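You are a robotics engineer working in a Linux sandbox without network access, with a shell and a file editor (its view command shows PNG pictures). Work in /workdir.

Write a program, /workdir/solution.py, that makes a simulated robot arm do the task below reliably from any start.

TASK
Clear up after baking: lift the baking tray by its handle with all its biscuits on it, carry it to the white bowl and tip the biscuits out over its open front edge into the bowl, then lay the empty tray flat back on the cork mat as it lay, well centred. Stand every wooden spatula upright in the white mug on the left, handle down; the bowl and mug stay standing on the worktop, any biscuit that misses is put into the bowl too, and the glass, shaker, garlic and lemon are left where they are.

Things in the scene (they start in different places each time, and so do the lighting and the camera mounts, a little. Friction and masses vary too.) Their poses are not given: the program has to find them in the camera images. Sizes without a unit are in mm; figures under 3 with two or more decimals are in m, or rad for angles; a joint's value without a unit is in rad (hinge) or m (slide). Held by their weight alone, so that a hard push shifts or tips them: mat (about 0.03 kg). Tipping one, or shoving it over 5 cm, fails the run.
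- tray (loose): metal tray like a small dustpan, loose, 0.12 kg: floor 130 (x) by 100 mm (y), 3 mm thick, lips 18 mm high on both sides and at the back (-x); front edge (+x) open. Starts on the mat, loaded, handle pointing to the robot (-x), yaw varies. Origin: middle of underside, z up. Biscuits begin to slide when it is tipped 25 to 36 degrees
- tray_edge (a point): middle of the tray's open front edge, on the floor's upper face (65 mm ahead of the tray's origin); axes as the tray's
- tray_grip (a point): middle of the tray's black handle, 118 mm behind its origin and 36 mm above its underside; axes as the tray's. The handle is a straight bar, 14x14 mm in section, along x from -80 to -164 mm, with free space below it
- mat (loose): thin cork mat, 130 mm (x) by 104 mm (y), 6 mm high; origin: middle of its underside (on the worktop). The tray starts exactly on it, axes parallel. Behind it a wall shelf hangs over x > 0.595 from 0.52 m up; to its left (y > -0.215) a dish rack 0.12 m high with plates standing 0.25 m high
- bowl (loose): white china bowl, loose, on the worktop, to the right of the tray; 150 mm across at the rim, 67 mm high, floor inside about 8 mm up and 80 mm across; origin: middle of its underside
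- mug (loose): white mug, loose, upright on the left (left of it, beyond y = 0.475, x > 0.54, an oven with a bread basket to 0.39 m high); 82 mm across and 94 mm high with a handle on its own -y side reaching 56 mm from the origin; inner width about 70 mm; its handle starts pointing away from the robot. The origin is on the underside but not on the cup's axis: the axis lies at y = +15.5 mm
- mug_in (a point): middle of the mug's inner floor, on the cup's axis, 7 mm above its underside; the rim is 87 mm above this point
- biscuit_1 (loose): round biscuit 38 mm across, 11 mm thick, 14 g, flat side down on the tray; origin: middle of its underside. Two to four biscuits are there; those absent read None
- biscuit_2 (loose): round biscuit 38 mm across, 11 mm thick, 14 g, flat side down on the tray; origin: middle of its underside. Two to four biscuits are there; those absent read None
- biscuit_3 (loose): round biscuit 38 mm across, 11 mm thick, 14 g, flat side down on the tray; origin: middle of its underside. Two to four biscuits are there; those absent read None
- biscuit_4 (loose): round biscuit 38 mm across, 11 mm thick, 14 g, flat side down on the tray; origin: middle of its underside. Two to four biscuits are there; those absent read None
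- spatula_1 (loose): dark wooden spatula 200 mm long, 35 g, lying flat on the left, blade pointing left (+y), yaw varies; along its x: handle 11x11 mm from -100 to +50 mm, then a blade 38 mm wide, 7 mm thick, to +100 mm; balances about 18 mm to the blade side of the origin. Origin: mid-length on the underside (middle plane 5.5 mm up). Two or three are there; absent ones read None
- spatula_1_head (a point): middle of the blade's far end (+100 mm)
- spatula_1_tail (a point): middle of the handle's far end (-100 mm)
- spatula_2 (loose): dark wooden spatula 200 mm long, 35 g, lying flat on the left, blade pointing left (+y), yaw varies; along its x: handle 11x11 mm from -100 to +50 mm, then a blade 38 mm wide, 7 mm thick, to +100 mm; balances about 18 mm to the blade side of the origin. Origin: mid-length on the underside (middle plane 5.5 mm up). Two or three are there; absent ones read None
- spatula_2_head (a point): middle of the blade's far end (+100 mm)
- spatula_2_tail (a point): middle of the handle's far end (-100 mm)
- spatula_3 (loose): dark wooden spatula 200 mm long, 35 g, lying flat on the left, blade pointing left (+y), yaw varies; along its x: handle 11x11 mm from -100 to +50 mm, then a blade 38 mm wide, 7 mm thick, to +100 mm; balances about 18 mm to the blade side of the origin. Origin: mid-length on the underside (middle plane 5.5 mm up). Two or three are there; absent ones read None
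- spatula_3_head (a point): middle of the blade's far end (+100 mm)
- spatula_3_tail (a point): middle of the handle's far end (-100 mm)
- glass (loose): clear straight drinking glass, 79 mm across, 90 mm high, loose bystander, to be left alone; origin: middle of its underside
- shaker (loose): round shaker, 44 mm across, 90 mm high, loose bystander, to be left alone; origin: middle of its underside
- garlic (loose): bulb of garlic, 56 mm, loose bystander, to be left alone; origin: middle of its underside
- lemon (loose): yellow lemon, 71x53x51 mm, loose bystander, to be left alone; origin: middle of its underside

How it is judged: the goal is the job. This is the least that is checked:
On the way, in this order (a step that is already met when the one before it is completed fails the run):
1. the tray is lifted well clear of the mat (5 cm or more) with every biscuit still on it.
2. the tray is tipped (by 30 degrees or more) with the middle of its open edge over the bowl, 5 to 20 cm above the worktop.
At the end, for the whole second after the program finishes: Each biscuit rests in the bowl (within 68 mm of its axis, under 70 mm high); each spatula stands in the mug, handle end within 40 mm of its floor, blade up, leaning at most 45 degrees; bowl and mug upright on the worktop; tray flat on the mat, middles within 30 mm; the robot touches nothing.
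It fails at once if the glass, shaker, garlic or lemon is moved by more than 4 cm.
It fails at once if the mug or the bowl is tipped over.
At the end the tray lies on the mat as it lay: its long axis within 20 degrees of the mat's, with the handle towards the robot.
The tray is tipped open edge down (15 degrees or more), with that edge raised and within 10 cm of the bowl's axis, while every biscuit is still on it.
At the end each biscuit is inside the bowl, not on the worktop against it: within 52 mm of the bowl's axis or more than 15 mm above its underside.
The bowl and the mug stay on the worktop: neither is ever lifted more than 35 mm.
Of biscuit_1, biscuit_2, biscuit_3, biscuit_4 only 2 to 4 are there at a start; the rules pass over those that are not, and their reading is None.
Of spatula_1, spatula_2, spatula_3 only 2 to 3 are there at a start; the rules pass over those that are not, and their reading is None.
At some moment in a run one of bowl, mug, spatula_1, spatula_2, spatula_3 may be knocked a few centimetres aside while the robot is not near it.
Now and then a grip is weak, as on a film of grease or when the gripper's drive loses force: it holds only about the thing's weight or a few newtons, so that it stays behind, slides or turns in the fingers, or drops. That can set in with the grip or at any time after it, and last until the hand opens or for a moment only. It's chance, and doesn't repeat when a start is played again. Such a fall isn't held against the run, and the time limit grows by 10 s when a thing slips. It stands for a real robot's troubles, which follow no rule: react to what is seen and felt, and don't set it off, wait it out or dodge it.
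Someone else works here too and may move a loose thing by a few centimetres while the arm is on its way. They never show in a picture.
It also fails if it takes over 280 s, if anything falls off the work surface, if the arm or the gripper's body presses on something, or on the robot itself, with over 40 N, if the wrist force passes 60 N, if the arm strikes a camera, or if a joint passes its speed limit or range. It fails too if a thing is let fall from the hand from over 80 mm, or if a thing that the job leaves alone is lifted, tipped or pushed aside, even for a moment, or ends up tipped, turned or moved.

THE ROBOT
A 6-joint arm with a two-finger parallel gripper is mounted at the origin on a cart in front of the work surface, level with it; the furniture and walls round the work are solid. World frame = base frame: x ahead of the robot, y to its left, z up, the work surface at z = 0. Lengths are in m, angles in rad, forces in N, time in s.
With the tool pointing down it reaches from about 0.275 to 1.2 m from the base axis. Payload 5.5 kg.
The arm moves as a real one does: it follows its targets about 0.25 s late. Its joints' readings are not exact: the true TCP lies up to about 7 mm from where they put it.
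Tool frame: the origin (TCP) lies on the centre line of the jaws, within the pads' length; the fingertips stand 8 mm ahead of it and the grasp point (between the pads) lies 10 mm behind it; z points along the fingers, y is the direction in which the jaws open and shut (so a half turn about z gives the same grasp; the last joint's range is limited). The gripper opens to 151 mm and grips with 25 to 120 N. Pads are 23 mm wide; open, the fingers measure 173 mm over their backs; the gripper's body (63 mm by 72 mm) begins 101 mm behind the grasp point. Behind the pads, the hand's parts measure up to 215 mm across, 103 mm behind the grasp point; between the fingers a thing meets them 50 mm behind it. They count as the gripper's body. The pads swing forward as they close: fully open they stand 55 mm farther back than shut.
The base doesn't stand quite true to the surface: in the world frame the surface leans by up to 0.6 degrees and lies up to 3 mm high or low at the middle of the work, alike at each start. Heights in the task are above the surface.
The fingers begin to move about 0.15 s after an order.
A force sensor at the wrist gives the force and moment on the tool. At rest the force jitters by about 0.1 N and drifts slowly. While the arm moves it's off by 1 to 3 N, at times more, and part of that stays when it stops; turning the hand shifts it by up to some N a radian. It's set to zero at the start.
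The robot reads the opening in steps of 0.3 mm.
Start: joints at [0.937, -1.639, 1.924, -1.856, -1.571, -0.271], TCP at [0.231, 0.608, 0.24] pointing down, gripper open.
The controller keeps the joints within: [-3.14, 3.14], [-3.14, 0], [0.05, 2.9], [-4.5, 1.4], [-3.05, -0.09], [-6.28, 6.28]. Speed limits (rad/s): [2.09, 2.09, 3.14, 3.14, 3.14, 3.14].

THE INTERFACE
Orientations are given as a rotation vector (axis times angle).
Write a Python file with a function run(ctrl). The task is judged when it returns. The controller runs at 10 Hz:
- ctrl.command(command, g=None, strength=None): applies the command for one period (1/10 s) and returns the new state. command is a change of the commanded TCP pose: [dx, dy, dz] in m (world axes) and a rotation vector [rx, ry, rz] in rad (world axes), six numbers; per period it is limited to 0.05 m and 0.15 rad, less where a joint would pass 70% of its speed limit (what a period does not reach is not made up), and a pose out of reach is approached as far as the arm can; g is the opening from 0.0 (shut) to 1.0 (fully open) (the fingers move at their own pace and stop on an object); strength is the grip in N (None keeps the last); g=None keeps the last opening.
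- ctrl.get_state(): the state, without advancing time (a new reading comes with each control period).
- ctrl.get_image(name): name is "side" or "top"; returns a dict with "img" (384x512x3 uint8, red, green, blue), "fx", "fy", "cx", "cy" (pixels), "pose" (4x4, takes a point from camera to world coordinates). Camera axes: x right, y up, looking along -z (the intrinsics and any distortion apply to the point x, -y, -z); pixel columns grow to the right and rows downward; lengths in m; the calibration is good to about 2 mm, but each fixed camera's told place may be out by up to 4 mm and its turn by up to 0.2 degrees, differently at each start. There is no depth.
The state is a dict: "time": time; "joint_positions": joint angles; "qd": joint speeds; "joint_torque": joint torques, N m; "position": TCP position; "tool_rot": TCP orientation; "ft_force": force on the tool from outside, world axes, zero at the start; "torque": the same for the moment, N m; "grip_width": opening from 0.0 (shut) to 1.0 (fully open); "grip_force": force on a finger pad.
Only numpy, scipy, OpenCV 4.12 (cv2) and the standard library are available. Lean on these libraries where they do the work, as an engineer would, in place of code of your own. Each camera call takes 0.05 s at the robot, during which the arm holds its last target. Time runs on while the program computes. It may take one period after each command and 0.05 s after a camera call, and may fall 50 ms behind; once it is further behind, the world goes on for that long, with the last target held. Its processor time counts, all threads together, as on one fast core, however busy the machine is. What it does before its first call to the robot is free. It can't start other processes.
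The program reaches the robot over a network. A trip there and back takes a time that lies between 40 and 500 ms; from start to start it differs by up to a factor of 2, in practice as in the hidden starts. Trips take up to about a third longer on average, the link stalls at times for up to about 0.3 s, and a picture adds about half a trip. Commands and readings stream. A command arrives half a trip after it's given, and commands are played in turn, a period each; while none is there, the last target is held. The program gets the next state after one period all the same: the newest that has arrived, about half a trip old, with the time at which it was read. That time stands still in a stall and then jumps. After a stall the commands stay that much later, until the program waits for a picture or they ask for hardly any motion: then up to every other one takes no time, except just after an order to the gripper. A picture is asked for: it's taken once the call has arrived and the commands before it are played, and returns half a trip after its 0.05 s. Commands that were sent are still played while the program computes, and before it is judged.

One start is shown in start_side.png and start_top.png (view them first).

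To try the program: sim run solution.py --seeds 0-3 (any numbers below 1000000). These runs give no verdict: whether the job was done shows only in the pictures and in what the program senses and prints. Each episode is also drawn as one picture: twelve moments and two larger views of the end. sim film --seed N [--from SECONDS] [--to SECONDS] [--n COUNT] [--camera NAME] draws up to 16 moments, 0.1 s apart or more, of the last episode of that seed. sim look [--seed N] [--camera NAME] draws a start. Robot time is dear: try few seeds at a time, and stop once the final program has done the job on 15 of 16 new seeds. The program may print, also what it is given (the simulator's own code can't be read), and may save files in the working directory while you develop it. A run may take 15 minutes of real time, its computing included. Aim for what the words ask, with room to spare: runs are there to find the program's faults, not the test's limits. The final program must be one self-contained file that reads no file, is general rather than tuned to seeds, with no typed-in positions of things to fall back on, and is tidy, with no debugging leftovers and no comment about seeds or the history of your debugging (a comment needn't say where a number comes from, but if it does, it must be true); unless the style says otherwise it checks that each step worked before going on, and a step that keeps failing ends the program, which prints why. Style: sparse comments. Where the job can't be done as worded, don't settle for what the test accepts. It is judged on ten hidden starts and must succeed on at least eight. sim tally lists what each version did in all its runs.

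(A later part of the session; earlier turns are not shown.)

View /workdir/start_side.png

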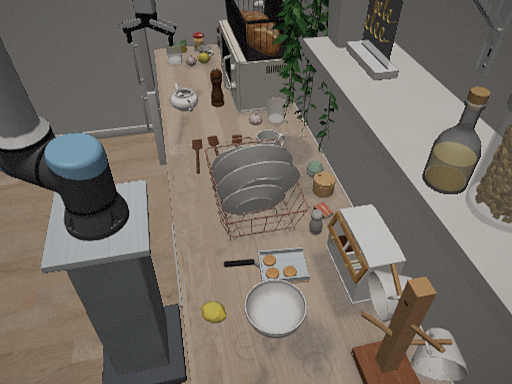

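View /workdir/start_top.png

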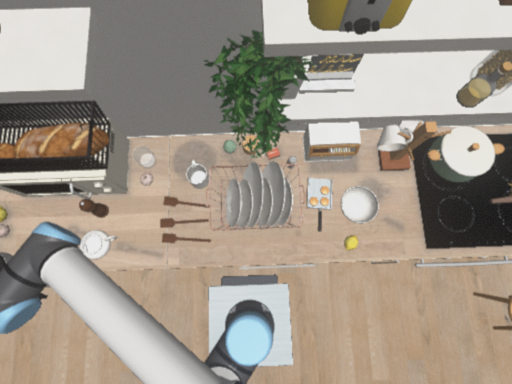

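```bash
cd /workdir; wc -l solution.py; cat solution.py | sed -n 1,620p
```

```bash
cd /workdir; cat solution.py | sed -n '620,$p'
```

```text
1208 solution.py
"""Tip the biscuits from the tray into the bowl, and stand the spatulas in the mug."""
import copy
import itertools

import cv2
import numpy as np
from scipy import ndimage, optimize
from scipy.spatial.distance import cdist
from scipy.spatial.transform import Rotation, Slerp

cv2.setNumThreads(1)
X, Y, Z = np.eye(3)
DEG = np.pi / 180
PERIOD = 0.1


class Failure(Exception):
    pass


# ---------------------------------------------------------------- geometry

def pose(position=(0, 0, 0), yaw=0.0, pitch=0.0, roll=0.0):
    T = np.eye(4)
    T[:3, :3] = Rotation.from_euler("ZYX", [yaw, pitch, roll]).as_matrix()
    T[:3, 3] = position
    return T


def poses_at(positions):
    poses = np.tile(np.eye(4), (len(positions), 1, 1))
    poses[:, :3, 3] = positions
    return poses


def hand_pose(position, yaw, tilt):
    """Fingers down, then swung by tilt towards the heading yaw; the jaws open across that heading."""
    return pose(position, yaw, -tilt, np.pi)


def shifted(T, offset):
    T = T.copy()
    T[:3, 3] += offset
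    return T


def at_height(T, z):
    return shifted(T, (z - T[2, 3]) * Z)


def apply(T, points):
    origin = T[:3, 3] if T.ndim == 2 else T[:, None, :3, 3]
    return np.asarray(points) @ np.swapaxes(T[..., :3, :3], -1, -2) + origin


def heading(angle):
    angle = np.asarray(angle, float)
    return np.stack([np.cos(angle), np.sin(angle), 0 * angle], -1)


def yaw_of(T):
    return np.arctan2(T[1, 0], T[0, 0])


def pitch_of(T):
    return -np.arcsin(T[2, 0])


def turn_between(A, B):
    return Rotation.from_matrix(B[:3, :3] @ A[:3, :3].T).as_rotvec()


def angle_between(A, B):
    return np.linalg.norm(turn_between(A, B))


def apart(a, b):
    """Horizontal distance."""
    return np.linalg.norm(np.asarray(a)[..., :2] - np.asarray(b)[..., :2], axis=-1)


def grid(xs, ys, zs):
    return np.stack(np.meshgrid(xs, ys, zs, indexing="ij"), -1).reshape(-1, 3).astype(float)


def ring(radius, z, count=48):
    return radius * heading(np.arange(count) * 2 * np.pi / count) + z * Z


def gap_to_boxes(points, boxes):
    low, high = np.array(boxes).transpose(1, 0, 2)[:, :, None]
    return np.linalg.norm(np.maximum(np.maximum(low - points, points - high), 0), axis=-1).min()


# ---------------------------------------------------------------- arm

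SHOULDER, UPPER_ARM, FOREARM, WRIST_SIDE, WRIST_DROP, WRIST_TO_TCP = 0.181, 0.613, 0.571, 0.174, 0.12, 0.391
JOINT_LOW = np.array([-3.14, -3.14, 0.05, -4.5, -3.05, -6.28])
JOINT_HIGH = np.array([3.14, 0, 2.86, 1.4, -0.09, 6.28])
JOINT_SPEED = np.array([2.09, 2.09, 3.14, 3.14, 3.14, 3.14])
MAX_OPENING = 0.151
KEEP_OUT = [((0.54, 0.475, 0), (1, 1, 0.39)),  # oven
            ((0.595, -1, 0.52), (1, 0.1, 0.7)),  # shelf
            ((0.355, -0.218, 0), (0.62, 0.14, 0.125)),  # dish rack
            ((0.39, -0.18, 0), (0.6, 0.1, 0.25)),  # plates
            ((0.65, -0.48, 0), (0.8, -0.25, 0.15)),  # bread bin
            ((0.59, -0.72, 0), (0.8, -0.56, 0.36)),  # mug tree
            ((0.27, 0.53, 0), (0.5, 0.68, 0.17)),  # teapot and pepper mill
            ((0.56, 0.37, 0), (0.75, 0.475, 0.09)),  # corner with the garlic and the glass
            ((0.6, -0.24, 0), (0.68, -0.16, 0.09))]  # corner with the shaker


def joints_for(T):
    tool = T[:3, 2]
    wrist = T[:3, 3] - WRIST_TO_TCP * tool
    q1 = np.arctan2(wrist[1], wrist[0]) - np.arcsin(min(1, WRIST_SIDE / np.hypot(*wrist[:2])))
    out, side = heading(q1), heading(q1 + np.pi / 2)
    link = np.cross(tool, side)
    link /= np.linalg.norm(link)
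    reach = wrist - WRIST_DROP * link - SHOULDER * Z
    r, h = reach @ out, reach[2]
    q3 = np.arccos(np.clip((r * r + h * h - UPPER_ARM ** 2 - FOREARM ** 2) / (2 * UPPER_ARM * FOREARM), -1, 1))
    q2 = np.arctan2(-h, r) - np.arctan2(FOREARM * np.sin(q3), UPPER_ARM + FOREARM * np.cos(q3))
    q4 = np.arctan2(-link[2], link @ out) - np.pi / 2 - q2 - q3
    q6 = np.arctan2(T[:3, 0] @ np.cross(tool, link), T[:3, 0] @ link)
    return np.array([q1, q2, q3, q4, -np.arccos(tool @ side), q6])


def capsules(T, opening):
    """The arm from shoulder to fingertips as (end, end, radius), with the TCP at T."""
    q = joints_for(T)
    out, side = heading(q[0]), heading(q[0] + np.pi / 2)
    upper, fore, link = (np.cos(a) * out - np.sin(a) * Z for a in np.cumsum(q[1:4]) + (0, 0, np.pi / 2))
    shoulder = SHOULDER * Z
    elbow = shoulder + UPPER_ARM * upper
    wrist1 = elbow + FOREARM * fore
    tcp, tool = T[:3, 3], T[:3, 2]
    wrist2 = tcp - WRIST_TO_TCP * tool
    parts = [(shoulder + 0.176 * side, elbow + 0.176 * side, 0.06),
             (elbow + 0.03 * side, elbow + 0.19 * side, 0.065),
             (elbow + 0.039 * side, wrist1 + 0.039 * side, 0.053),
             (wrist1 + 0.01 * side, wrist1 + 0.17 * side, 0.047),
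             (wrist2 - 0.15 * link, wrist2 + 0.01 * link, 0.047),
             (wrist2 - 0.01 * tool, tcp - 0.14 * tool, 0.047)]
    for jaw in T[:3, 1], -T[:3, 1]:
        knuckle = tcp - 0.04 * tool + (opening / 2 + 0.016) * jaw
        parts += [(tcp - 0.11 * tool + 0.022 * jaw, knuckle, 0.016),
                  (knuckle, tcp - 0.003 * tool + (opening / 2 + 0.006) * jaw, 0.01)]
    return parts


def clearance(T, opening=0.045):
    """Gap between the arm and the keep-out zones; negative also when a joint is near its limit."""
    q = joints_for(T)
    if np.any(q < JOINT_LOW + 0.05) or np.any(q > JOINT_HIGH - 0.05):
        return -1.0
    return min(gap_to_boxes(np.linspace(a, b, 10), KEEP_OUT) - radius for a, b, radius in capsules(T, opening)[2:])


def hand_gap(T, opening, points):
    """Gap between the hand and the nearest of the points."""
    local = apply(np.linalg.inv(T), np.reshape(points, (-1, 3)))
    local[:, 1] = np.abs(local[:, 1])
    inner = opening / 2
    parts = [((-0.012, inner, -0.04), (0.012, inner + 0.013, 0.008)),
             ((-0.016, 0, -0.12), (0.016, inner + 0.032, -0.04)),
             ((-0.045, 0, -0.39), (0.045, 0.045, -0.11))]
    return gap_to_boxes(local, parts) if len(local) else 1.0


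def pad_retreat(opening):
    """How far the pads stand back from where they are when shut."""
    return 0.06 * opening + 2.0 * opening ** 2


def tip_depth(tilt):
    """How far the shut fingers reach below the TCP."""
    return 0.011 * np.cos(tilt) + 0.0115 * abs(np.sin(tilt))


class Arm:
    def __init__(self, ctrl):
        self.ctrl = ctrl
        self.state = ctrl.get_state()
        self.trim = np.zeros(3)
        self.shut = 0.0
        self.target = self.measured()

    def set_trim(self, trim):
        """From now on, take the TCP to lie this far from its reading."""
        self.target = shifted(self.target, trim - self.trim)
        self.trim = trim

    def measured(self):
        T = pose(self.state["position"] + self.trim)
        T[:3, :3] = Rotation.from_rotvec(np.array(self.state["tool_rot"])).as_matrix()
        return T

    @property
    def opening(self):
        return self.state["grip_width"] * MAX_OPENING

    @property
    def force(self):
        return np.array(self.state["ft_force"])

    @property
    def jaw_moment(self):
        return self.measured()[:3, 1] @ self.state["torque"]

    def step(self, T=None, **grip):
        """One period; returns whether a fresh reading came with it."""
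        T = self.target if T is None else T
        stamp = self.state["time"]
        self.state = self.ctrl.command(np.r_[T[:3, 3] - self.target[:3, 3], turn_between(self.target, T)], **grip)
        self.target = T
        return self.state["time"] > stamp

    def wait(self, seconds):
        for _ in range(round(seconds / PERIOD)):
            self.step()

    def settle(self):
        for _ in range(25):
            self.step()
            T = self.measured()
            if np.linalg.norm(T[:3, 3] - self.target[:3, 3]) < 0.001 and angle_between(T, self.target) < 0.004:
                return True
        if np.linalg.norm(self.force) < 8:
            # The controller dropped part of a command: carry on from where the arm is.
            self.target = self.measured()
        return False

    def path(self, waypoints, speed, turn_rate):
        """One pose per period through the waypoints, eased at both ends and rounded at the corners."""
        knots = np.array([self.target, *waypoints])
        times = [0.0]
        for A, B in zip(knots, knots[1:]):
            swing = (joints_for(B) - joints_for(A) + np.pi) % (2 * np.pi) - np.pi
            times.append(times[-1] + max(np.linalg.norm(B[:3, 3] - A[:3, 3]) / speed, angle_between(A, B) / turn_rate,
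                                         np.max(np.abs(swing) / (0.35 * JOINT_SPEED)), PERIOD))
        t = np.clip(np.arange(-2, times[-1] / PERIOD + 3) * PERIOD, 0, times[-1])
        raw = np.tile(np.eye(4), (len(t), 1, 1))
        raw[:, :3, :3] = Slerp(times, Rotation.from_matrix(knots[:, :3, :3]))(t).as_matrix()
        raw[:, :3, 3] = np.array([np.interp(t, times, p) for p in knots[:, :3, 3].T]).T
        smooth = ndimage.uniform_filter1d(raw, 5, axis=0, mode="nearest")
        smooth[:, :3, :3] = Rotation.from_matrix(smooth[:, :3, :3]).as_matrix()
        return smooth[1:]

    def move(self, *waypoints, speed=0.3, turn_rate=0.9, limit=15, stop=None):
        """Returns False if the move was cut short, by stop() or by a force over the limit."""
        rest, trail = self.force, [self.target]
        for T in self.path(waypoints, speed, turn_rate):
            self.step(T)
            if min(np.linalg.norm(self.force - rest), np.linalg.norm(self.force)) > limit:
                for back in trail[:-13:-2]:
                    self.step(back)
                self.settle()
                return False
            if stop and stop():
                self.settle()
                return False
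            trail.append(T)
        return self.settle()

    def travel(self, *waypoints, **options):
        """A move through free space."""
        if self.move(*waypoints, **options):
            return
        near = np.linalg.norm(waypoints[-1][:3, 3] - self.target[:3, 3]) < 0.07
        if not (near and self.move(waypoints[-1], speed=0.01, turn_rate=0.3)):
            raise Failure("the arm's way is blocked")

    def feel(self, direction, travel, speed, threshold):
        """Creep along direction until resisted, and return to where that began. False if nothing was met."""
        self.wait(0.2)
        start, rest = self.target, self.force
        sent = reached = 0.0
        fresh = True
        for _ in range(round(2 * travel / speed / PERIOD) + 20):
            sent = min(travel, sent + fresh * speed * PERIOD)
            fresh = self.step(shifted(start, direction * sent))
            push = rest - self.force
            if push @ direction > threshold or np.linalg.norm(push) > 3 * threshold:
                self.step(shifted(start, direction * (reached - 0.003)))
                self.wait(0.2)
                self.step(shifted(start, direction * (reached - 0.0003)))
                return True
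            reached = (self.measured() - start)[:3, 3] @ direction
            if reached > travel - 0.001:
                break
        return False

    def set_jaws(self, opening, strength=None):
        self.step(g=opening / MAX_OPENING, strength=strength)

    def jaws(self, opening, strength=None):
        """Open or close, and wait until the fingers have arrived or stopped on something."""
        self.set_jaws(opening, strength)
        before, still = self.opening, 0
        for k in range(30):
            last = self.opening
            if self.step():
                still = still + 1 if abs(self.opening - last) < 0.0004 else 0
            if abs(self.opening - opening) < 0.002 or (still >= 2 and (k > 12 or abs(self.opening - before) > 0.002)):
                return

    def empty(self):
        return self.opening < self.shut + 0.002

    def grip(self, width, strength):
        # The pads swing forward as they close, so they are not sent much past the thing's width.
        self.shut = max(0.0, width - 0.012)
        self.jaws(self.shut, strength)
        return abs(self.opening + 0.003 - width) < 0.0045 and self.state["grip_force"] > strength / 2


# ---------------------------------------------------------------- vision

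class View:
    """One picture, as colour features relative to the worktop, with the arm masked out."""

    def __init__(self, shot, arm_parts, offset):
        self.T = shifted(np.array(shot["pose"], float), offset)
        self.focal = np.array([shot["fx"], -shot["fy"]])
        self.centre = np.array([shot["cx"], shot["cy"]])
        self.free = np.ones(shot["img"].shape[:2], np.float32)
        for a, b, radius in arm_parts:
            points = np.linspace(a, b, 24)
            sizes = 1.1 * (radius + 0.003) * self.focal[0] / ((self.T[:3, 3] - points) @ self.T[:3, 2])
            for pixel, size in zip(np.rint(self.project(points)).astype(int).tolist(), sizes):
                cv2.circle(self.free, pixel, round(size), 0, -1)
        worktop = self.project(grid(np.linspace(0.24, 0.36, 12), np.linspace(-0.6, 0.5, 60), [0]))
        worktop = worktop[self.sample(self.free, worktop) > 0.99]
        log = np.log(shot["img"].astype(np.float32) + 4)
        red, green, blue = (c - np.median(self.sample(c, worktop)) for c in cv2.split(log))
        self.light, self.dark = green, -green
        self.cool, self.warm = blue - red, red - blue
        self.green = green - (red + blue) / 2
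        self.brown = np.minimum(0.7 * self.dark, 2 * self.warm)

    def project(self, points):
        local = (points - self.T[:3, 3]) @ self.T[:3, :3]
        return self.centre + self.focal * local[..., :2] / -local[..., 2:]

    def seen_on_plane(self, points, z):
        """Where the lines of sight through the points meet the level plane at z."""
        rays = points - self.T[:3, 3]
        return self.T[:3, 3] + rays * (z - self.T[2, 3]) / rays[..., 2:]

    @staticmethod
    def sample(image, pixels):
        return ndimage.map_coordinates(image, [pixels[..., 1], pixels[..., 0]], order=1)

    def at(self, image, points):
        return self.sample(image, self.project(points))

    def silhouette(self, points, margin=0):
        mask = np.zeros_like(self.free)
        cv2.fillConvexPoly(mask, cv2.convexHull(np.rint(self.project(points)).astype(np.int32)), 1)
        return cv2.dilate(mask, None, iterations=margin)

    def without(self, *things):
        """The view with the silhouettes of these convex things masked out too."""
        view = copy.copy(self)
        for points in things:
            view.free = view.free * (1 - self.silhouette(points, 1))
        return view

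    def plan(self, image, region, z):
        """The unmasked image redrawn in 2 mm cells on the level plane at z, and the point of each cell."""
        xs, ys = (np.arange(*span, 0.002) for span in region)
        points = grid(xs, ys, [z]).reshape(len(xs), len(ys), 3)
        pixels = self.project(points).astype(np.float32)
        return cv2.remap(image * self.free, pixels, None, cv2.INTER_LINEAR), points


def solid(corners, feature, contrast):
    """Edge probes round the silhouette of a convex part that stands out in the named feature."""
    def probes(view, T):
        pixels = view.project(apply(T, corners))
        hull = cv2.convexHull(pixels.astype(np.float32), returnPoints=False)[:, 0]
        points, normals = [], []
        for i, j in zip(hull, np.roll(hull, -1)):
            edge = pixels[j] - pixels[i]
            length = np.linalg.norm(edge)
            count = round(length / 2)
            for k in range(count):
                points.append(corners[i] + (k + 0.5) / count * (corners[j] - corners[i]))
                normals.append(np.array([edge[1], -edge[0]]) / length)
        return np.reshape(points, (-1, 3)), np.reshape(normals, (-1, 2)), getattr(view, feature), contrast
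    return probes


def circle(radius, z, feature, contrast):
    """Edge probes round a level circle inside which the named feature is higher."""
    def probes(view, T):
        points = ring(radius, z)
        pixels = view.project(apply(T, points))
        edge = np.roll(pixels, -1, 0) - np.roll(pixels, 1, 0)
        normals = edge[:, ::-1] * (-1, 1) / np.linalg.norm(edge, axis=1, keepdims=True)
        return points, normals, getattr(view, feature), contrast
    return probes


def scorer(views, model, T, reach=1.2):
    """A function that rates poses near T by how well the model's edges show (at most 1)."""
    probes = [(view, *part(view, T)) for view in views for part in model]

    def score(poses):
        total = seen = count = 0
        for view, points, normals, image, contrast in probes:
            pixels = view.project(apply(poses, points))
            step = view.sample(image, pixels - reach * normals) - view.sample(image, pixels + reach * normals)
            free = view.sample(view.free, pixels)
            total += (np.maximum(np.tanh(step / contrast), -0.2) * free).sum(-1)
            seen += free.sum(-1)
            count += len(points)
        return total / np.maximum(seen, 0.35 * count)
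    return score


def fit(views, model, T, spread, reaches=(2.5, 1.2)):
    """Best pose within spread (x, y, z, yaw, pitch, roll) of T, and its score."""
    spread = np.r_[spread, np.zeros(6 - len(spread))]
    active = np.flatnonzero(spread)

    def poses(values):
        change = np.zeros((values.shape[1], 6))
        change[:, active] = values.T
        out = np.tile(T, (len(change), 1, 1))
        out[:, :3, 3] += change[:, :3]
        out[:, :3, :3] = T[:3, :3] @ Rotation.from_euler("ZYX", change[:, 3:]).as_matrix()
        return out

    for reach in reaches:
        score = scorer(views, model, T, reach)
        best = optimize.differential_evolution(
            lambda values: -score(poses(values)), np.c_[-spread[active], spread[active]], x0=0 * spread[active],
            popsize=8, maxiter=6 * len(active), tol=0.002, polish=False, vectorized=True, updating="deferred", rng=0)
        T = poses(best.x[:, None])[0]
        spread = np.minimum(spread, [0.005, 0.005, 0.005, 0.06, 0.08, 0.08])
    return T, -best.fun


def best_filled(views, poses, parts):
    """The pose that best puts each part's points on its feature; parts are (points, feature, full value)."""
    poses, total = np.array(poses), 0
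    for view, (points, feature, full) in itertools.product(views, parts):
        image = cv2.dilate(np.clip(getattr(view, feature) / full, 0, 1), None)
        total += view.at(np.where(view.free > 0.5, image, 0.5), apply(poses, points)).mean(1)
    return poses[np.argmax(total)]


def patches(mask, points, least):
    """The points of each connected patch of at least that many cells."""
    labels, count = ndimage.label(mask)
    return [p for p in (points[labels == k + 1] for k in range(count)) if len(p) >= least]


MAT_HEIGHT = 0.006
MAT_SHAPE = grid((-0.065, 0.065), (-0.052, 0.052), (0, MAT_HEIGHT))
PAN_SHAPE = np.vstack([grid((-0.065, 0.065), (-0.051, 0.051), (0, 0.003)), grid((-0.066, 0.058), (-0.052, 0.052), [0.018])])
PAN_FLOOR = grid(np.linspace(-0.055, 0.055, 12), np.linspace(-0.042, 0.042, 9), [0.008])
HANDLE_SHAPE = grid((-0.164, -0.08), (-0.007, 0.007), (0.029, 0.043))
HANDLE_SPINE = grid(np.linspace(-0.16, -0.084, 10), [0], [0.036])
TRAY_SHAPE = np.vstack([grid(np.linspace(-0.065, 0.065, 14), np.linspace(-0.051, 0.051, 11), [0.002]),
                        grid(np.linspace(-0.065, 0.065, 14), (-0.051, 0.051), [0.018]),
                        grid([-0.065], np.linspace(-0.051, 0.051, 11), [0.018]),
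                        grid(np.linspace(-0.164, -0.07, 10), (-0.007, 0.007), [0.04])])
BOWL_SHAPE = np.vstack([ring(0.075, 0.067), ring(0.072, 0.05), ring(0.066, 0.035), ring(0.057, 0.018), ring(0.045, 0)])
MUG_SHAPE = np.vstack([ring(0.041, z, 24) for z in (0.01, 0.04, 0.07, 0.094)])
MUG_FLOOR, MUG_RIM = 0.007, 0.094
SPATULA_SPINE = grid(np.linspace(-0.097, 0.097, 33), [0], [0.0055])
SPATULA_SHAPE = np.vstack([SPATULA_SPINE, grid(np.linspace(0.05, 0.1, 8), (-0.015, 0.015), [0.0055])])

MAT = [solid(MAT_SHAPE, "warm", 0.25)]
TRAY = [solid(PAN_SHAPE, "cool", 0.25), solid(HANDLE_SHAPE, "dark", 0.8)]
TRAY_FILL = [(PAN_FLOOR[::2], "cool", 0.3), (HANDLE_SPINE, "dark", 0.8)]
BOWL = [circle(0.0755, 0.066, "cool", 0.2), circle(0.0755, 0.066, "light", 0.3)]
BISCUIT = [solid(np.vstack([ring(0.019, 0, 10), ring(0.019, 0.01, 10)]), "warm", 0.15)]
MUG = [circle(0.0415, 0.093, "light", 0.3), circle(0.035, 0.093, "dark", 0.3), circle(0.0415, 0.093, "cool", 0.2)]
SPATULA = [solid(grid((-0.1, 0.05), (-0.0055, 0.0055), (0, 0.011)), "brown", 0.4),
           solid(grid((0.05, 0.1), (-0.019, 0.019), (0.002, 0.009)), "brown", 0.4)]
SPATULA_FILL = [(SPATULA_SPINE, "brown", 0.4)]

# Parts of the worktop that are searched.
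RIGHT, LEFT = ((0.23, 0.66), (-0.7, -0.17)), ((0.23, 0.78), (0.08, 0.53))
BOWL_ZONE, MUG_ZONE = ((0.32, 0.58), (-0.6, -0.34)), ((0.5, 0.72), (0.13, 0.37))


def find_round(views, model, region, name):
    spots = grid(*(np.arange(*span, 0.006) for span in region), [0])
    poses = poses_at(spots)
    best = poses[np.argmax(scorer(views, model, pose(spots.mean(0)), 1.5)(poses))]
    T, score = fit(views, model, best, (0.006, 0.006), reaches=[1.2])
    if score < 0.15:
        raise Failure(f"the {name} cannot be seen")
    return T[:3, 3]


def handle_guesses(top, heights, pitches):
    """Tray poses that put the handle on one of the dark bars in the top view."""
    dark, points = top.plan(top.dark, RIGHT, 0)
    for patch in patches(dark > 0.55, points, 60):
        if len(patch) > 700:
            continue
        centre = patch.mean(0)
        axis = np.r_[np.linalg.eigh(np.cov(patch[:, :2].T))[1][:, 1], 0]
        sight = (top.T[:3, 3] - centre) / (top.T[2, 3] - centre[2])
        for sign, pitch in itertools.product((1, -1), pitches):
            along = sign * axis * np.cos(pitch) - sight * np.sin(pitch)
            T = pose(centre, np.arctan2(along[1], along[0]), pitch) @ pose((0.122, 0, -0.036))
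            yield from (shifted(T, z * sight) for z in heights)


def find_tray(views, level=False):
    heights, pitches = ([0.042], [0]) if level else (np.arange(0.006, 0.2, 0.006), np.arange(-40, 71, 5) * DEG)
    guesses = list(handle_guesses(views[0], heights, pitches))
    if not guesses:
        return None, 0
    spread = (0.015, 0.015, 0, 0.12) if level else (0.015, 0.015, 0.015, 0.15, 0.2, 0.4)
    return fit(views, TRAY, best_filled(views, guesses, TRAY_FILL), spread)


def biscuit_cover(view, tray):
    """The points of the tray's floor that are covered by biscuits."""
    points = apply(tray, PAN_FLOOR)
    return points[view.at(view.warm * view.free, points) > 0.15]


def find_strays(views, tray, bowl):
    """Biscuits that lie on the worktop or on the mat."""
    sightings = []
    for view in views:
        view = view.without(apply(tray, PAN_SHAPE), bowl + BOWL_SHAPE)
        baked = (view.warm > 0.25) & (view.dark < 0.6) & (np.abs(cv2.blur(view.green, (3, 3)) - 0.05) < 0.1)
        mask, points = view.plan(baked.astype(np.float32), RIGHT, 0.008)
        spots = points[ndimage.distance_transform_edt(mask > 0.5) > 3] * (1, 1, 0)
        scores = scorer([view], BISCUIT, pose(bowl), 1.5)(poses_at(spots)) if len(spots) else np.zeros(0)
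        while scores.max(initial=0) > 0.66:
            best = spots[np.argmax(scores)]
            scores[apart(spots, best) < 0.028] = 0
            if gap_to_boxes(best, KEEP_OUT) > 0:
                sightings.append(best)
    found = []
    for spot in sightings:
        if all(apart(spot, other) > 0.025 for other in found):
            found.append(np.mean([other for other in sightings if apart(spot, other) < 0.012], 0))
    return found


def find_lemon(top):
    green, points = top.plan(top.green, RIGHT, 0.025)
    return points[green > 0.17][::5]


def find_lying(top, mug):
    brown, points = top.plan(top.brown, LEFT, 0.006)
    found = []
    for blade in patches(ndimage.distance_transform_edt(brown > 0.25) > 6, points, 5):
        guesses = [pose(blade.mean(0) * (1, 1, 0), yaw) @ pose((-0.075, 0, 0)) for yaw in np.arange(180) * 2 * DEG]
        T, score = fit([top], SPATULA, best_filled([top], guesses, SPATULA_FILL), (0.01, 0.01, 0, 0.08))
        if score > 0.35 and apart(apply(T, SPATULA_SPINE), mug).min() > 0.036:
            found.append(T)
    return found


def lines_in_mug(mug, tails, mouths, lengths):
    """Points at the lengths along each line from a spot on the mug's floor through a spot in its mouth."""
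    tail = np.repeat(tails + MUG_FLOOR * Z, len(mouths), 0)
    axis = np.tile(mouths + MUG_RIM * Z, (len(tails), 1)) - tail
    axis /= np.linalg.norm(axis, axis=1, keepdims=True)
    return mug + tail[:, None] + axis[:, None] * lengths[:, None], axis


def disc(radius, spacing):
    steps = np.arange(-10, 11) * spacing
    points = grid(steps, steps, [0])
    return points[np.linalg.norm(points, axis=1) <= radius]


LENGTHS = np.linspace(0, 0.2, 34)


def find_standing(views, mug, most):
    """Centre lines, tail first, of the spatulas that stand in the mug."""
    tails = np.vstack([disc(0.031, 0.006)] + [ring(0.03, z, 24) for z in (0.012, 0.024, 0.036)])
    mouths = np.vstack([ring(0.03, 0), ring(0.024, 0, 32), ring(0.017, 0, 16), ring(0.009, 0, 8)])
    lines, axes = lines_in_mug(mug, tails, mouths, LENGTHS)
    pixels = [view.project(lines) for view in views]
    shown = [((lines[..., 2] > MUG_RIM) | (apart(view.seen_on_plane(lines, MUG_RIM), mug) < 0.032))
             * view.sample(view.free, p) for view, p in zip(views, pixels)]
    brown = [np.clip((view.brown + 0.1) / 0.5, -0.5, 1) for view in views]
    cover = sum((view.sample(image, p) * s).sum(1) / np.maximum(s.sum(1), 8)
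                for view, image, p, s in zip(views, brown, pixels, shown)) / 2
    supported = (lines[:, 0, 2] < 2 * MUG_FLOOR) | (axes[:, 2] < np.cos(30 * DEG))
    likely = np.flatnonzero((cover > 0.35) & supported)
    past_ends = lines[likely][:, [0, -1]] + axes[likely, None] * [[-0.016], [0.014]]
    overrun = views[0].at(np.maximum(brown[0], 0), past_ends).sum(1)
    found = []
    while len(likely) and len(found) < most:
        # Each further spatula must account for brown that the earlier ones do not.
        fresh = sum((view.sample(np.maximum(image, 0), p[likely]) * s[likely]).sum(1)
                    for view, image, p, s in zip(views, brown, pixels, shown))
        best = np.argmax(cover[likely] + fresh / 40 - 0.25 * overrun)
        if fresh[best] < 3.5:
            break
        found.append(lines[likely[best]])
        for view, image in zip(views, brown):
            for part in standing_parts(found[-1]):
                image *= 1 - view.silhouette(part)
    return found


def standing_parts(line):
    return [(line[ends, None] + ring(radius, 0, 8)).reshape(-1, 3) for ends, radius in (([0, -1], 0.007), ([24, -1], 0.018))]


# ---------------------------------------------------------------- the job
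```

```text
# ---------------------------------------------------------------- the job

class Cell:
    """The arm and the cameras, for the work on one side of the dish rack."""

    def __init__(self, arm):
        self.arm = arm
        self.offsets = np.zeros((2, 3))
        self.hold = None  # pose of the held thing in the tool frame

    def hand_for(self, thing):
        return thing @ np.linalg.inv(self.hold)

    def look(self):
        parts = capsules(self.arm.measured(), self.arm.opening)
        shots = [self.arm.ctrl.get_image(name) for name in ("top", "side")]
        return [View(shot, parts, offset) for shot, offset in zip(shots, self.offsets)]

    def align_cameras(self, side_minus_top, share):
        """Shift both cameras so that they agree here, the top one by that share of the difference."""
        self.offsets = side_minus_top * (np.array(share) - [[0], [1]])

    def note(self, text):
        print(f"{self.arm.state['time']:5.1f} s: {text}")

    def pick_from_worktop(self, grasp, opening, width, strength):
        """Feel for the worktop below the grasp pose and grip there. Returns the hand pose, or None."""
        arm = self.arm
        swing = (pad_retreat(opening) - pad_retreat(width - 0.003) + 0.002) * -grasp[2, 2]
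        touch = shifted(grasp, -swing * Z)
        if not (arm.move(shifted(touch, 0.018 * Z), speed=0.06, limit=6)
                and not arm.feel(-Z, 0.009, 0.006, 2) and arm.feel(-Z, 0.022, 0.0035, 2)):
            self.note("the fingers did not find the worktop where it should be")
            return None
        arm.move(shifted(arm.target, (swing + 0.0005) * Z), limit=np.inf)
        if arm.grip(width, strength):
            return arm.target
        self.note(f"poor grip: {arm.opening * 1000:.0f} mm, {arm.state['grip_force']:.0f} N")
        arm.jaws(opening)
        return None


class Biscuits(Cell):
    EDGE = np.array([0.065, 0, 0])
    HANDLE, STRENGTH = 0.014, 90
    CARRY_HEIGHT = 0.088
    # Measured offset of the TCP from its reading, relative to this end of the worktop.
    TRIM = np.array([0.001, 0.004, -0.007])
    PARK = hand_pose((0.38, 0.2, 0.33), 0, 0)
    GATE = hand_pose((0.38, -0.3, 0.33), 0, 0)

    def __init__(self, arm):
        super().__init__(arm)
        top, side = self.look()
        tray, score = find_tray([top], level=True)
        if score < 0.4:
            raise Failure("the tray cannot be seen")
        bowl = find_round([top], BOWL, BOWL_ZONE, "bowl")
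        differences = [fit([side], TRAY, tray, (0.016, 0.016, 0, 0.05))[0][:3, 3] - tray[:3, 3],
                       fit([side], BOWL, pose(bowl), (0.016, 0.016))[0][:3, 3] - bowl]
        self.align_cameras(np.mean(differences, 0), (0.5, 0.4, 0))
        self.tray = shifted(tray, self.offsets[0])
        self.mat = at_height(self.tray, 0)
        self.bowl = self.lemon = self.pinch = self.empty_moment = None
        self.untouched = True

    def finish(self):
        arm = self.arm
        arm.set_trim(self.TRIM)
        for _ in range(10):
            top, _ = views = self.look()
            self.locate(views)
            cover = biscuit_cover(top, self.tray)
            loaded = len(cover) > 2
            strays = [] if self.untouched else find_strays(views, self.tray, self.bowl)
            served = np.count_nonzero(top.at(top.warm, self.bowl + disc(0.05, 0.005) + 0.02 * Z) > 0.2) > 15
            level = self.tray[2, 2] > np.cos(8 * DEG) and self.tray[2, 3] < 0.02
            offset = apart(self.tray[:3, 3], self.mat[:3, 3])
            in_place = level and offset < 0.012 and angle_between(self.tray, self.mat) < 7 * DEG
            if in_place and not loaded and not strays:
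                if not served:
                    raise Failure("no biscuits can be seen in the bowl")
                self.note(f"biscuits in the bowl, tray on the mat ({offset * 1000:.0f} mm off centre)")
                return
            arm.set_jaws(0.044)
            arm.travel(self.PARK, self.GATE)
            wanted = [stray for stray in strays if level and (in_place or self.on_mat(stray))]
            if not self.fetch_strays(wanted, strays, cover, to_bowl=served):
                if in_place and strays and not loaded:
                    raise Failure("a stray biscuit is out of reach")
                self.handle_tray(pour=loaded and level and (served or in_place or not strays))
            arm.travel(at_height(arm.target, max(0.12, arm.target[2, 3])), self.GATE, self.PARK)
        raise Failure("the biscuits and the tray could not be put in place")

    def locate(self, views):
        """Find the things on this side, with the tray out of the hand."""
        self.bowl = find_round(views, BOWL, BOWL_ZONE, "bowl")
        self.lemon = find_lemon(views[0])
        tray, score = find_tray([views[0], views[1].without(self.bowl + BOWL_SHAPE)], level=True)
        if score < 0.6:
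            tray, score = max((tray, score + 0.05), find_tray(views), key=lambda found: found[1])
        if score < 0.35:
            raise Failure("the tray cannot be seen")
        self.tray = tray
        self.locate_mat(views)

    def locate_mat(self, views):
        views = [view.without(apply(self.tray, PAN_SHAPE), self.bowl + BOWL_SHAPE) for view in views]
        guesses = [shifted(self.mat, offset) for offset in disc(0.05, 0.005)]
        guess = guesses[np.argmax(scorer(views, MAT, self.mat, 2.5)(np.array(guesses)))]
        mat, score = fit(views, MAT, guess, (0.008, 0.008, 0, 0.2))
        if score > 0.62:
            self.mat = mat

    def locate_held(self, views):
        """Measure how the tray sits in the hand; True if it has not slipped."""
        hand = self.arm.measured()
        expected = hand @ self.hold

        def swung(pitch, slide=0.0):
            return expected @ pose(self.pinch, 0, pitch) @ pose(slide * X - self.pinch)

        tray, score = fit(views, TRAY, expected, (0.01, 0.01, 0.01))
        slipped = False
        if score < 0.62:
            guesses = [swung(pitch, slide) for pitch in np.arange(-45, 85, 3) * DEG for slide in (0, 0.015, 0.03, 0.045)]
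            turned, better = max((fit(views, TRAY, guess, (0.012, 0.012, 0.012, 0, 0.2))
                                  for guess in (swung(9 * DEG), best_filled(views, guesses, TRAY_FILL))),
                                 key=lambda found: found[1])
            slipped = better > score + 0.08
            if slipped:
                tray, score = turned, better
        self.tray, self.hold = tray, np.linalg.inv(hand) @ tray
        return score > 0.3 and not slipped and not self.arm.empty()

    def on_mat(self, point):
        return gap_to_boxes(apply(np.linalg.inv(self.mat), point), [MAT_SHAPE[[0, -1]]]) < 0.018

    def plan_grasp(self):
        options = []
        for tilt, along in itertools.product(np.array([24, 15, 35, 5, 45, -5, -20, -35]) * DEG, (-0.11, -0.128, -0.145)):
            pinch = np.array([along, 0, 0.036])
            grasp = self.tray @ hand_pose(pinch, 0, tilt) @ pose(0.01 * Z)
            grasp = at_height(grasp, max(grasp[2, 3], 0.022))
            over_mat = at_height(self.mat, self.CARRY_HEIGHT) @ np.linalg.inv(self.tray) @ grasp
            if grasp[2, 2] > -0.6 or clearance(over_mat, self.HANDLE) < 0:
                continue
            for opening in 0.044, 0.034, 0.024:
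                room = min(clearance(grasp, opening), clearance(shifted(grasp, 0.06 * Z), opening),
                           hand_gap(grasp, opening, self.lemon) - 0.008)
                if room > 0:
                    gap = min(hand_gap(grasp, opening, self.bowl + BOWL_SHAPE), 0.008) + min(room, 0.01)
                    liking = 0.1 * along + 0.25 * opening - 0.015 * abs(tilt - 24 * DEG)
                    options.append((gap + liking, grasp, opening, pinch))
        if not options:
            raise Failure("the tray's handle is out of reach")
        return max(options, key=lambda option: option[0])[1:]

    def grasp_tray(self):
        arm = self.arm
        grasp, opening, self.pinch = self.plan_grasp()
        arm.set_jaws(opening)
        arm.travel(shifted(grasp, 0.06 * Z))
        views = self.look()
        tray, score = fit(views, TRAY, self.tray, (0.012, 0.012, 0, 0.1))
        if score < 0.35 or apart(apply(tray, self.pinch), apply(self.tray, self.pinch)) > 0.007:
            self.note("the tray has been moved")
            return False
        if self.untouched:
            self.mat = at_height(self.tray, 0)
            self.bowl = find_round(views, BOWL, BOWL_ZONE, "bowl")
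            grasp, opening, self.pinch = self.plan_grasp()
        self.untouched = False
        arm.set_jaws(opening)
        if not (arm.move(shifted(grasp, 0.035 * Z), speed=0.08, limit=6) and arm.move(grasp, speed=0.02, limit=4)):
            self.note("the fingers met something above the handle")
            return False
        self.hold, self.empty_moment = np.linalg.inv(grasp) @ self.tray, arm.jaw_moment
        if arm.grip(self.HANDLE, self.STRENGTH):
            return True
        self.note(f"poor grip on the tray: {arm.opening * 1000:.0f} mm, {arm.state['grip_force']:.0f} N")
        arm.jaws(opening)
        return False

    def carry(self, *trays, speed=0.15, turn_rate=0.6, steady=True):
        """Move the tray through the poses; stop if it drops or, on a steady move, the load changes."""
        arm, moment = self.arm, self.arm.jaw_moment
        changes = [0.0]

        def trouble():
            changes.append(abs(arm.jaw_moment - moment) * steady)
            return arm.empty() or min(changes[-2:]) > 0.17

        return arm.move(*map(self.hand_for, trays), speed=speed, turn_rate=turn_rate, limit=10, stop=trouble)

    def handle_tray(self, pour):
        if not self.grasp_tray():
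            return
        grasp = self.arm.target
        if not self.lift_tray():
            self.lower_again(grasp)
        elif (not pour or self.pour()) and self.bring_to_mat():
            self.lay_tray()
        else:
            self.rescue_tray()
        self.arm.jaws(0.03)
        self.arm.travel(shifted(self.arm.target, 0.06 * Z), speed=0.12)

    def clear_of_bowl(self, tray):
        """The sideways shift that takes the tray out from under the bowl's rim."""
        local = apply(np.linalg.inv(tray), self.bowl)
        away = (apply(tray, np.clip(local, PAN_SHAPE.min(0), PAN_SHAPE.max(0))) - self.bowl) * (1, 1, 0)
        gap = np.linalg.norm(away) + 1e-6
        return away / gap * np.clip(0.08 - gap, 0, 0.03)

    def lift_tray(self):
        arm, level = self.arm, self.tray[2, 2] > 0.98
        aside = self.clear_of_bowl(self.tray) * (self.tray[2, 3] < 0.02)
        lifts = 0.007 * Z, aside + 0.012 * Z, aside + 0.03 * Z
        arm.move(*(shifted(arm.target, lift) for lift in lifts), speed=0.06, limit=25)
        if not self.check_carry() or (level and abs(arm.jaw_moment - self.empty_moment) < 0.14):
            return False
        if arm.state["grip_force"] < self.STRENGTH / 3:
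            return False
        rise = self.CARRY_HEIGHT - apply(self.tray, PAN_SHAPE)[:, 2].min()
        return self.carry(shifted(self.tray, rise * Z)) and arm.state["grip_force"] > self.STRENGTH / 3

    def lower_again(self, grasp):
        arm = self.arm
        self.note("the tray has slipped during the lift")
        arm.set_jaws(arm.shut, 25)
        for height, speed in (0.03, 0.15), (0.012, 0.02):
            if arm.empty() or not arm.move(shifted(grasp, height * Z), speed=speed, limit=8, stop=arm.empty):
                return
        arm.feel(-Z, 0.011, 0.005, 4)

    def check_carry(self):
        views = self.look()
        if not self.locate_held(views):
            return False
        self.bowl = find_round([view.without(apply(self.tray, PAN_SHAPE)) for view in views], BOWL, BOWL_ZONE, "bowl")
        self.locate_mat(views)
        return True

    def pour_pose(self, yaw, degrees, back=0.026):
        height = np.interp(degrees, (0, 25), (self.CARRY_HEIGHT, 0.078))
        return pose(self.bowl, yaw) @ pose((-back, 0, height), 0, degrees * DEG) @ pose(-self.EDGE)

    def rests_on_bowl(self):
        edge = apply(self.tray, self.EDGE)
        propped = edge[2] > 0.045 and apart(apply(self.tray, PAN_FLOOR), self.bowl).min() < 0.075
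        return not self.arm.empty() and (propped or apart(edge, self.bowl) < 0.055)

    def pour(self):
        """Tip the tray out over the bowl; True if it is then level again and firmly held."""
        # Swinging the tray round its handle keeps it over the mat and the bowl, away from the lemon.
        yaw = max(np.array([-50, -60, -40, -30, -15, 0]) * DEG, key=lambda yaw: min(
            0.02, *(clearance(self.hand_for(self.pour_pose(yaw, a)), self.HANDLE) for a in (0, 48))))
        for _ in range(3):
            hold = self.hold
            arrived = self.carry(self.pour_pose(yaw, 0))
            firm = self.check_carry()
            if not firm or (arrived and np.linalg.norm(self.tray[:3, 3] - self.pour_pose(yaw, 0)[:3, 3]) < 0.008):
                break
        back = 0.026
        if not firm:
            if not self.rests_on_bowl():
                return False
            self.note("the tray has sagged onto the bowl: tipping it from there")
            self.hold, back = hold, 0.008
        for angles, rate in ((0, 10, 20), 0.4), ((25, 30, 35, 40, 46), 0.14):
            if not self.carry(*(self.pour_pose(yaw, a, back) for a in angles), turn_rate=rate, steady=False):
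                return False
        self.arm.wait(0.5)
        self.note("tray tipped")
        if not (self.locate_held(self.look()) and firm):
            return False
        levelling = [shifted(self.pour_pose(yaw, a), 0.01 * Z) for a in (35, 20, 0)]
        return self.carry(*levelling, steady=False) and self.check_carry()

    def bring_to_mat(self):
        over = shifted(self.mat, self.clear_of_bowl(self.mat))
        return (self.carry(at_height(over, self.CARRY_HEIGHT), steady=self.tray[2, 2] > 0.995)
                and self.carry(at_height(over, 0.03), speed=0.08) and self.locate_held(self.look()))

    def lay_tray(self):
        above = at_height(self.mat, MAT_HEIGHT + 0.007)
        self.arm.move(self.hand_for(shifted(above, self.clear_of_bowl(above))), self.hand_for(above), speed=0.03, limit=6)
        self.arm.feel(-Z, 0.016, 0.004, 2)

    def rescue_tray(self):
        """Set down a tray that has slipped: open edge first, then the handle."""
        arm = self.arm
        self.note("the tray has slipped")
        arm.wait(0.4)
        self.locate_held(self.look())
        if arm.empty():
            return
        edge = apply(self.tray, self.EDGE)
        if edge[2] < 0.045 and not self.rests_on_bowl():
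            place = pose((edge[0], edge[1], MAT_HEIGHT), yaw_of(self.tray)) @ pose(-self.EDGE)
        else:
            place = at_height(shifted(self.mat, self.clear_of_bowl(self.mat)), MAT_HEIGHT)
            over = hand_pose(apply(place, -0.03 * X), yaw_of(place), 30 * DEG)
            height = 0.09 + np.linalg.norm(self.pinch - self.EDGE)
< truncated lines 306-314 >
...np.linspace(np.clip(pitch_of(self.tray), 0, 60 * DEG), 0, 8)]
        arm.set_jaws(arm.shut, 25)
        arm.move(at_height(arc[0], max(hand[2, 3], arc[0][2, 3])), shifted(arc[0], 0.02 * Z), speed=0.08, limit=10)
        arm.move(*arc, speed=0.05, limit=18)

    def plan_fetch(self, stray, strays):
        others = [other + ring(0.019, 0.008, 12) for other in strays if other is not stray]
        others = np.vstack(others + [self.bowl + BOWL_SHAPE, self.lemon, apply(self.tray, TRAY_SHAPE)])
        floor = MAT_HEIGHT * self.on_mat(stray)
        options = []
        for yaw, tilt in itertools.product(np.arange(-90, 90, 15) * DEG, np.array([0, 15, -15, 30, -30, 42, -42]) * DEG):
            grasp = hand_pose(stray + (floor + tip_depth(tilt)) * Z, yaw, tilt)
            poses = grasp, shifted(grasp, 0.015 * Z), grasp @ pose(-0.04 * Z), grasp @ pose(-0.08 * Z)
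            for opening in 0.06, 0.05:
                gap = min(0.008, *(hand_gap(T, opening, others) for T in poses))
                if gap > 0.001 and min(clearance(grasp, opening), clearance(grasp @ pose(-0.12 * Z), opening)) > 0.005:
                    options.append((gap + 0.2 * opening - 0.003 * abs(tilt) - 0.0005 * abs(yaw), grasp, opening, stray))
        return max(options, key=lambda option: option[0], default=None)

    def fetch_strays(self, wanted, strays, cover, to_bowl):
        """Put biscuits into the bowl, or back on a tray that has yet to be tipped. False if none could be tried."""
        arm, tried = self.arm, False
        while plans := [plan for stray in wanted if (plan := self.plan_fetch(stray, strays))]:
            _, grasp, opening, stray = max(plans, key=lambda plan: plan[0])
            wanted, strays = ([other for other in group if other is not stray] for group in (wanted, strays))
            tried = True
            self.note("fetching a stray biscuit")
            approach, near = grasp @ pose(-0.12 * Z), shifted(grasp @ pose(-0.015 * Z), 0.01 * Z)
            arm.set_jaws(opening)
            arm.travel(approach)
            if not arm.move(near, speed=0.05, limit=5) or self.pick_from_worktop(grasp, opening, 0.038, 25) is None:
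                arm.travel(near, approach, speed=0.1)
                break
            if to_bowl:
                drop = self.bowl + 0.07 * Z
            else:
                spots = apply(self.tray, grid(np.linspace(-0.038, 0.025, 8), np.linspace(-0.026, 0.026, 3), [0.036]))
                drop = spots[np.argmax(cdist(spots, cover).min(1))] if len(cover) else spots[0]
                cover = np.vstack([cover, drop + ring(0.015, -0.028, 8)])
            release = hand_pose(drop, 0, 15 * DEG)
            arm.move(near, approach, at_height(release, 0.13), release, speed=0.15, limit=8, stop=arm.empty)
            arm.jaws(0.046)
            arm.travel(at_height(arm.target, 0.13))
        return tried


class Spatulas(Cell):
    HANDLE, STRENGTH = 0.011, 30
    TAIL = np.array([-0.1, 0, 0.0055])
    HOVER = MUG_RIM + 0.022

    def __init__(self, arm):
        super().__init__(arm)
        self.home = arm.target
        top, side = self.look()
        self.mug = find_round([top], MUG, MUG_ZONE, "mug")
        self.align_cameras(fit([side], MUG, pose(self.mug), (0.016, 0.022))[0][:3, 3] - self.mug, (0.5, 0.15, 0))
        self.count = len(find_lying(top, self.mug))
        if not self.count:
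            raise Failure("no spatula can be seen")
        self.standing = []

    def finish(self):
        arm, setbacks, placed = self.arm, 0, 0
        arm.set_trim(np.zeros(3))
        arm.travel(self.home)
        while setbacks < 7:
            views = self.look()
            lying = self.locate(views)
            if not lying:
                if len(self.standing) < self.count:
                    raise Failure(f"only {len(self.standing)} of {self.count} spatulas can be seen in the mug")
                lean = max(np.arccos((line[-1, 2] - line[0, 2]) / LENGTHS[-1]) for line in self.standing)
                self.note(f"{self.count} spatulas stand in the mug, leaning up to about {lean / DEG:.0f} degrees")
                return
            placed += 1
            setbacks = placed - len(self.standing) - 1
            self.move_one(lying, views, setbacks)
        raise Failure("the spatulas could not be stood in the mug")

    def locate(self, views):
        self.mug = find_round(views, MUG, MUG_ZONE, "mug")
        self.standing = find_standing(views, self.mug, self.count)
        lying = find_lying(self.hide_standing(views)[0], self.mug)
        del self.standing[max(self.count - len(lying), 1):]
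        return lying

    def hide_standing(self, views):
        return [view.without(*(part for line in self.standing for part in standing_parts(line))) for view in views]

    def clear_of_rack(self, grasp, spatula):
        """The hand, lifted a little and drawn out from under the rack's rim."""
        ends = apply(spatula, SPATULA_SPINE[[0, -1]])
        return shifted(grasp, (min(0, 0.46 - grasp[0, 3]), max(0, 0.185 - ends[:, 1].min()), 0.07))

    def plan_grasp(self, lying, setbacks):
        options = []
        for k, spatula in enumerate(lying):
            others = [apply(other, SPATULA_SHAPE) for other in lying[:k] + lying[k + 1:]]
            others = np.vstack(others + self.standing + [self.mug + MUG_SHAPE])
            for along in 0.02, 0.006, 0.03:
                grasps = [spatula @ hand_pose((along, 0, tip_depth(tilt)), 0, -tilt) for tilt in np.arange(30, -1, -6) * DEG]
                grasp = next((g for g in grasps if all(clearance(T) > 0.012 for T in (
                    g, at_height(g, 0.12), at_height(g, 0.23), self.clear_of_rack(g, spatula)))), None)
                if grasp is None:
                    continue
                for opening, aside in itertools.product((0.042, 0.034, 0.026), (0, 0.005, -0.005)):
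                    moved = grasp @ pose(aside * Y)
                    margin = min(hand_gap(moved, opening, others) - 0.0055, opening / 2 - 0.004 - abs(aside))
                    # Farthest first; after a setback, another spatula or spot gets its turn.
                    bonus = 0.01 * spatula[0, 3] - 0.1 * abs(along - 0.02) + 0.003 * np.sin(setbacks * (2 + k + 100 * along))
                    options.append((margin + bonus, spatula, moved, opening, aside))
        if not options:
            raise Failure("no spatula is within reach")
        return max(options, key=lambda option: option[0])[1:]

    @staticmethod
    def has_moved(spatula, before, now):
        points = apply(spatula, grid(np.linspace(-0.095, 0.095, 39), [0], [0.0055]))
        gone = 0
        for old, new in zip(before, now):
            shown = (old.at(old.brown * old.free, points) > 0.3) & (new.at(new.free, points) > 0.99)
            bare = (new.at(new.brown, points) < 0.08) & (new.at(new.cool, points) < 0.12)
            gone += np.count_nonzero(shown & bare)
        return gone >= 3

    def move_one(self, lying, views, setbacks):
        arm = self.arm
        spatula, grasp, opening, aside = self.plan_grasp(lying, setbacks)
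        # The hand turns through its home heading, so that the last joint never winds up.
        turned = np.cos(yaw_of(spatula) - 40 * DEG) < -0.2
        via = [hand_pose((0.42, 0.33, 0.26), 60 * DEG, 0)] * bool(turned)
        arm.set_jaws(opening)
        arm.travel(*via, at_height(grasp, 0.23), shifted(grasp, 0.05 * Z))
        if self.has_moved(spatula, views, self.look()):
            self.note("the spatula has been moved")
        elif (gripped := self.pick_from_worktop(grasp, opening, self.HANDLE, self.STRENGTH)) is not None:
            self.hold = np.linalg.inv(shifted(grasp @ pose(-aside * Y), 0.001 * Z)) @ spatula
            clear = self.clear_of_rack(gripped, spatula)
            route = [shifted(gripped, 0.035 * Z), clear, at_height(clear, 0.2), *via]
            if self.stand_in_mug(route):
                arm.jaws(0.04)
                arm.wait(0.3)
                arm.travel(arm.target @ pose(-0.07 * Z), speed=0.15)
            else:
                self.put_back(route, gripped)
                arm.jaws(opening)
        arm.travel(at_height(arm.target, max(0.24, arm.target[2, 3])), *via, self.home)

    def plan_insertion(self, snags):
        """The spatula's pose with its tail on the mug's floor, leaning away from the hand."""
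        lengths = np.linspace(0, 0.27, 28)
        lines, axes = lines_in_mug(self.mug, disc(0.028, 0.004), disc(0.025, 0.004), lengths)
        forward, sideways = axes @ heading(-15 * DEG), axes @ heading(75 * DEG)
        keep = (forward > 0.14) & (forward < 0.4) & (np.abs(sideways) < 0.14)
        lines, axes = lines[keep], axes[keep]
        mouths = lines[:, 0] + axes * (MUG_RIM - MUG_FLOOR) / axes[:, 2:]
        # Once inside, the tail may slide down the wall; the rim and the other handles would stop it.
        gaps = np.minimum(0.031 - apart(mouths, self.mug), 0.038 - apart(lines[:, 0], self.mug))
        for other in self.standing + [self.mug + snag for snag in snags]:
            widths = np.where(lengths < 0.1, 0.0055, 0.008)[:, None] + np.interp(other[:, 2], (0.03, 0.09), (0.011, 0.0055))
            between = cdist(lines.reshape(-1, 3), other).reshape(len(lines), len(lengths), -1)
            gaps = np.minimum(gaps, (between - widths).min((1, 2)))
        # The first spatula leans straight across the middle, which leaves room on both sides of it.
        aside = np.abs((lines[:, 0] - self.mug) @ heading(75 * DEG)) + np.abs((mouths - self.mug) @ heading(75 * DEG))
        merits = np.minimum(gaps, 0.014) + (0 if self.standing else 0.02 * forward[keep] - 0.2 * aside)
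        options = []
        for k, yaw in itertools.product(np.argsort(-merits)[[0, 1, 2, 4, 7, 12, 20, 35, 60, 100]],
                                        np.array([-25, -12, -38, 5]) * DEG):
            across = np.cross(heading(yaw + np.pi), axes[k])
            across /= np.linalg.norm(across)
            T = np.eye(4)
            T[:3, :3] = np.c_[axes[k], across, np.cross(axes[k], across)]
            T[:3, 3] = lines[k, 0] - T[:3, :3] @ self.TAIL
            hand = self.hand_for(T)
            poses = hand, self.hand_for(self.hover_pose(T)), self.hand_for(self.viewing_pose(T))
            room = min(*map(clearance, poses), hand_gap(hand, 0.03, self.standing) + 0.008, hand[2, 3] - 0.112, 0.02)
            options.append((2 * merits[k] + room - 0.003 * abs(yaw + 25 * DEG) - (room <= -0.01), room, T))
        _, room, T = max(options, key=lambda option: option[0])
        return T if room > -0.01 else None

    def hover_pose(self, seat):
        return shifted(seat, seat[:3, 0] * (self.HOVER - MUG_FLOOR) / seat[2, 0])

    def viewing_pose(self, seat):
        """Beside the mug, where the spatula is not seen against those that stand in it."""
        return shifted(self.hover_pose(seat), np.array([-0.025, 0.04, 0.005]) * bool(self.standing))

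    def locate_held(self, views):
        hand = self.arm.measured()
        expected = hand @ self.hold
        spatula, score = fit(views, SPATULA, expected, (0.012, 0.012, 0.012, 0.04, 0.12))
        if score < 0.45:
            pinch = apply(np.linalg.inv(expected), hand[:3, 3])
            guesses = [expected @ pose(pinch, 0, pitch) @ pose(slide * X - pinch)
                       for pitch in np.arange(-90, 91, 3) * DEG for slide in np.arange(-0.06, 0.061, 0.01)]
            turned = fit(views, SPATULA, best_filled(views, guesses, SPATULA_FILL), (0.012, 0.012, 0.012, 0.04, 0.12))
            spatula, score = max((spatula, score + 0.05), turned, key=lambda found: found[1])
        self.hold = np.linalg.inv(hand) @ spatula
        return spatula if score > 0.25 else None

    def follow_mug(self, views, seat):
        """Find the mug again; returns the seat, moved with it, and how far it went."""
        shift = find_round(views, MUG, MUG_ZONE, "mug") - self.mug
        self.mug = self.mug + shift
        self.standing = [line + shift for line in self.standing]
        return shifted(seat, shift), np.linalg.norm(shift)

    def stand_in_mug(self, route):
        """Carry the spatula along the route and lower it into the mug; True if it can be let go."""
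        arm, snags = self.arm, []
        seat = self.plan_insertion(snags)
        for _ in range(5):
            if seat is None:
                break
            if not arm.move(*route, self.hand_for(self.viewing_pose(seat)), speed=0.2, stop=arm.empty):
                break
            route = []
            views = self.look()
            seat, _ = self.follow_mug(views, seat)
            spatula = self.locate_held(self.hide_standing(views))
            if spatula is None:
                break
            if angle_between(spatula, seat) > 10 * DEG:
                self.note("the spatula has turned in the fingers")
                seat = self.plan_insertion(snags)
                continue
            hand = self.hand_for(self.hover_pose(seat))
            if not arm.move(hand, speed=0.1, limit=8, stop=arm.empty):
                continue
            seat, shift = self.follow_mug(self.look(), seat)
            if shift > 0.006:
                continue
            tail = self.lower(-seat[:3, 0])
            if tail[2] < (0.022 if not snags else 0.035) or arm.empty():
                return True
            self.note(f"the spatula was stopped {tail[2] * 1000:.0f} mm up")
            arm.move(hand, speed=0.08, limit=25)
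            snags.append(np.array([tail - self.mug]))
            seat = self.plan_insertion(snags)
        return False

    def lower(self, down):
        """Lower the spatula until it is stopped; returns where its tail is then."""
        arm = self.arm
        if not arm.feel(down, 0.082, 0.025, 2.5):
            arm.feel(down, 0.042, 0.01, 2)
        tail = apply(arm.target @ self.hold, self.TAIL)
        if self.standing and MUG_FLOOR + 0.006 < tail[2] < 0.06:
            # It may be perched on another handle: ease it towards the wall and try again.
            outward = (tail - self.mug) * (1, 1, 0) / apart(tail, self.mug)
            arm.feel(outward, 0.007, 0.012, 1.5)
            arm.feel(down, tail[2], 0.01, 2)
        return apply(arm.target @ self.hold, self.TAIL)

    def put_back(self, route, gripped):
        arm = self.arm
        if arm.empty():
            self.note("the spatula has dropped")
            return
        self.note("laying the spatula back to grip it anew")
        if arm.target[2, 3] > 0.12:
            arm.move(at_height(arm.target, max(arm.target[2, 3], 0.22)), *route[:1:-1], speed=0.2)
        arm.move(at_height(route[1], 0.14), speed=0.15, limit=8)
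        arm.move(route[1], route[0], shifted(gripped, 0.012 * Z), speed=0.04, limit=12)


def run(ctrl):
    arm = Arm(ctrl)
    try:
        biscuits, spatulas = Biscuits(arm), Spatulas(arm)
        biscuits.finish()
        spatulas.finish()
        biscuits.finish()
    except Failure as reason:
        print("Stopped:", reason)
```

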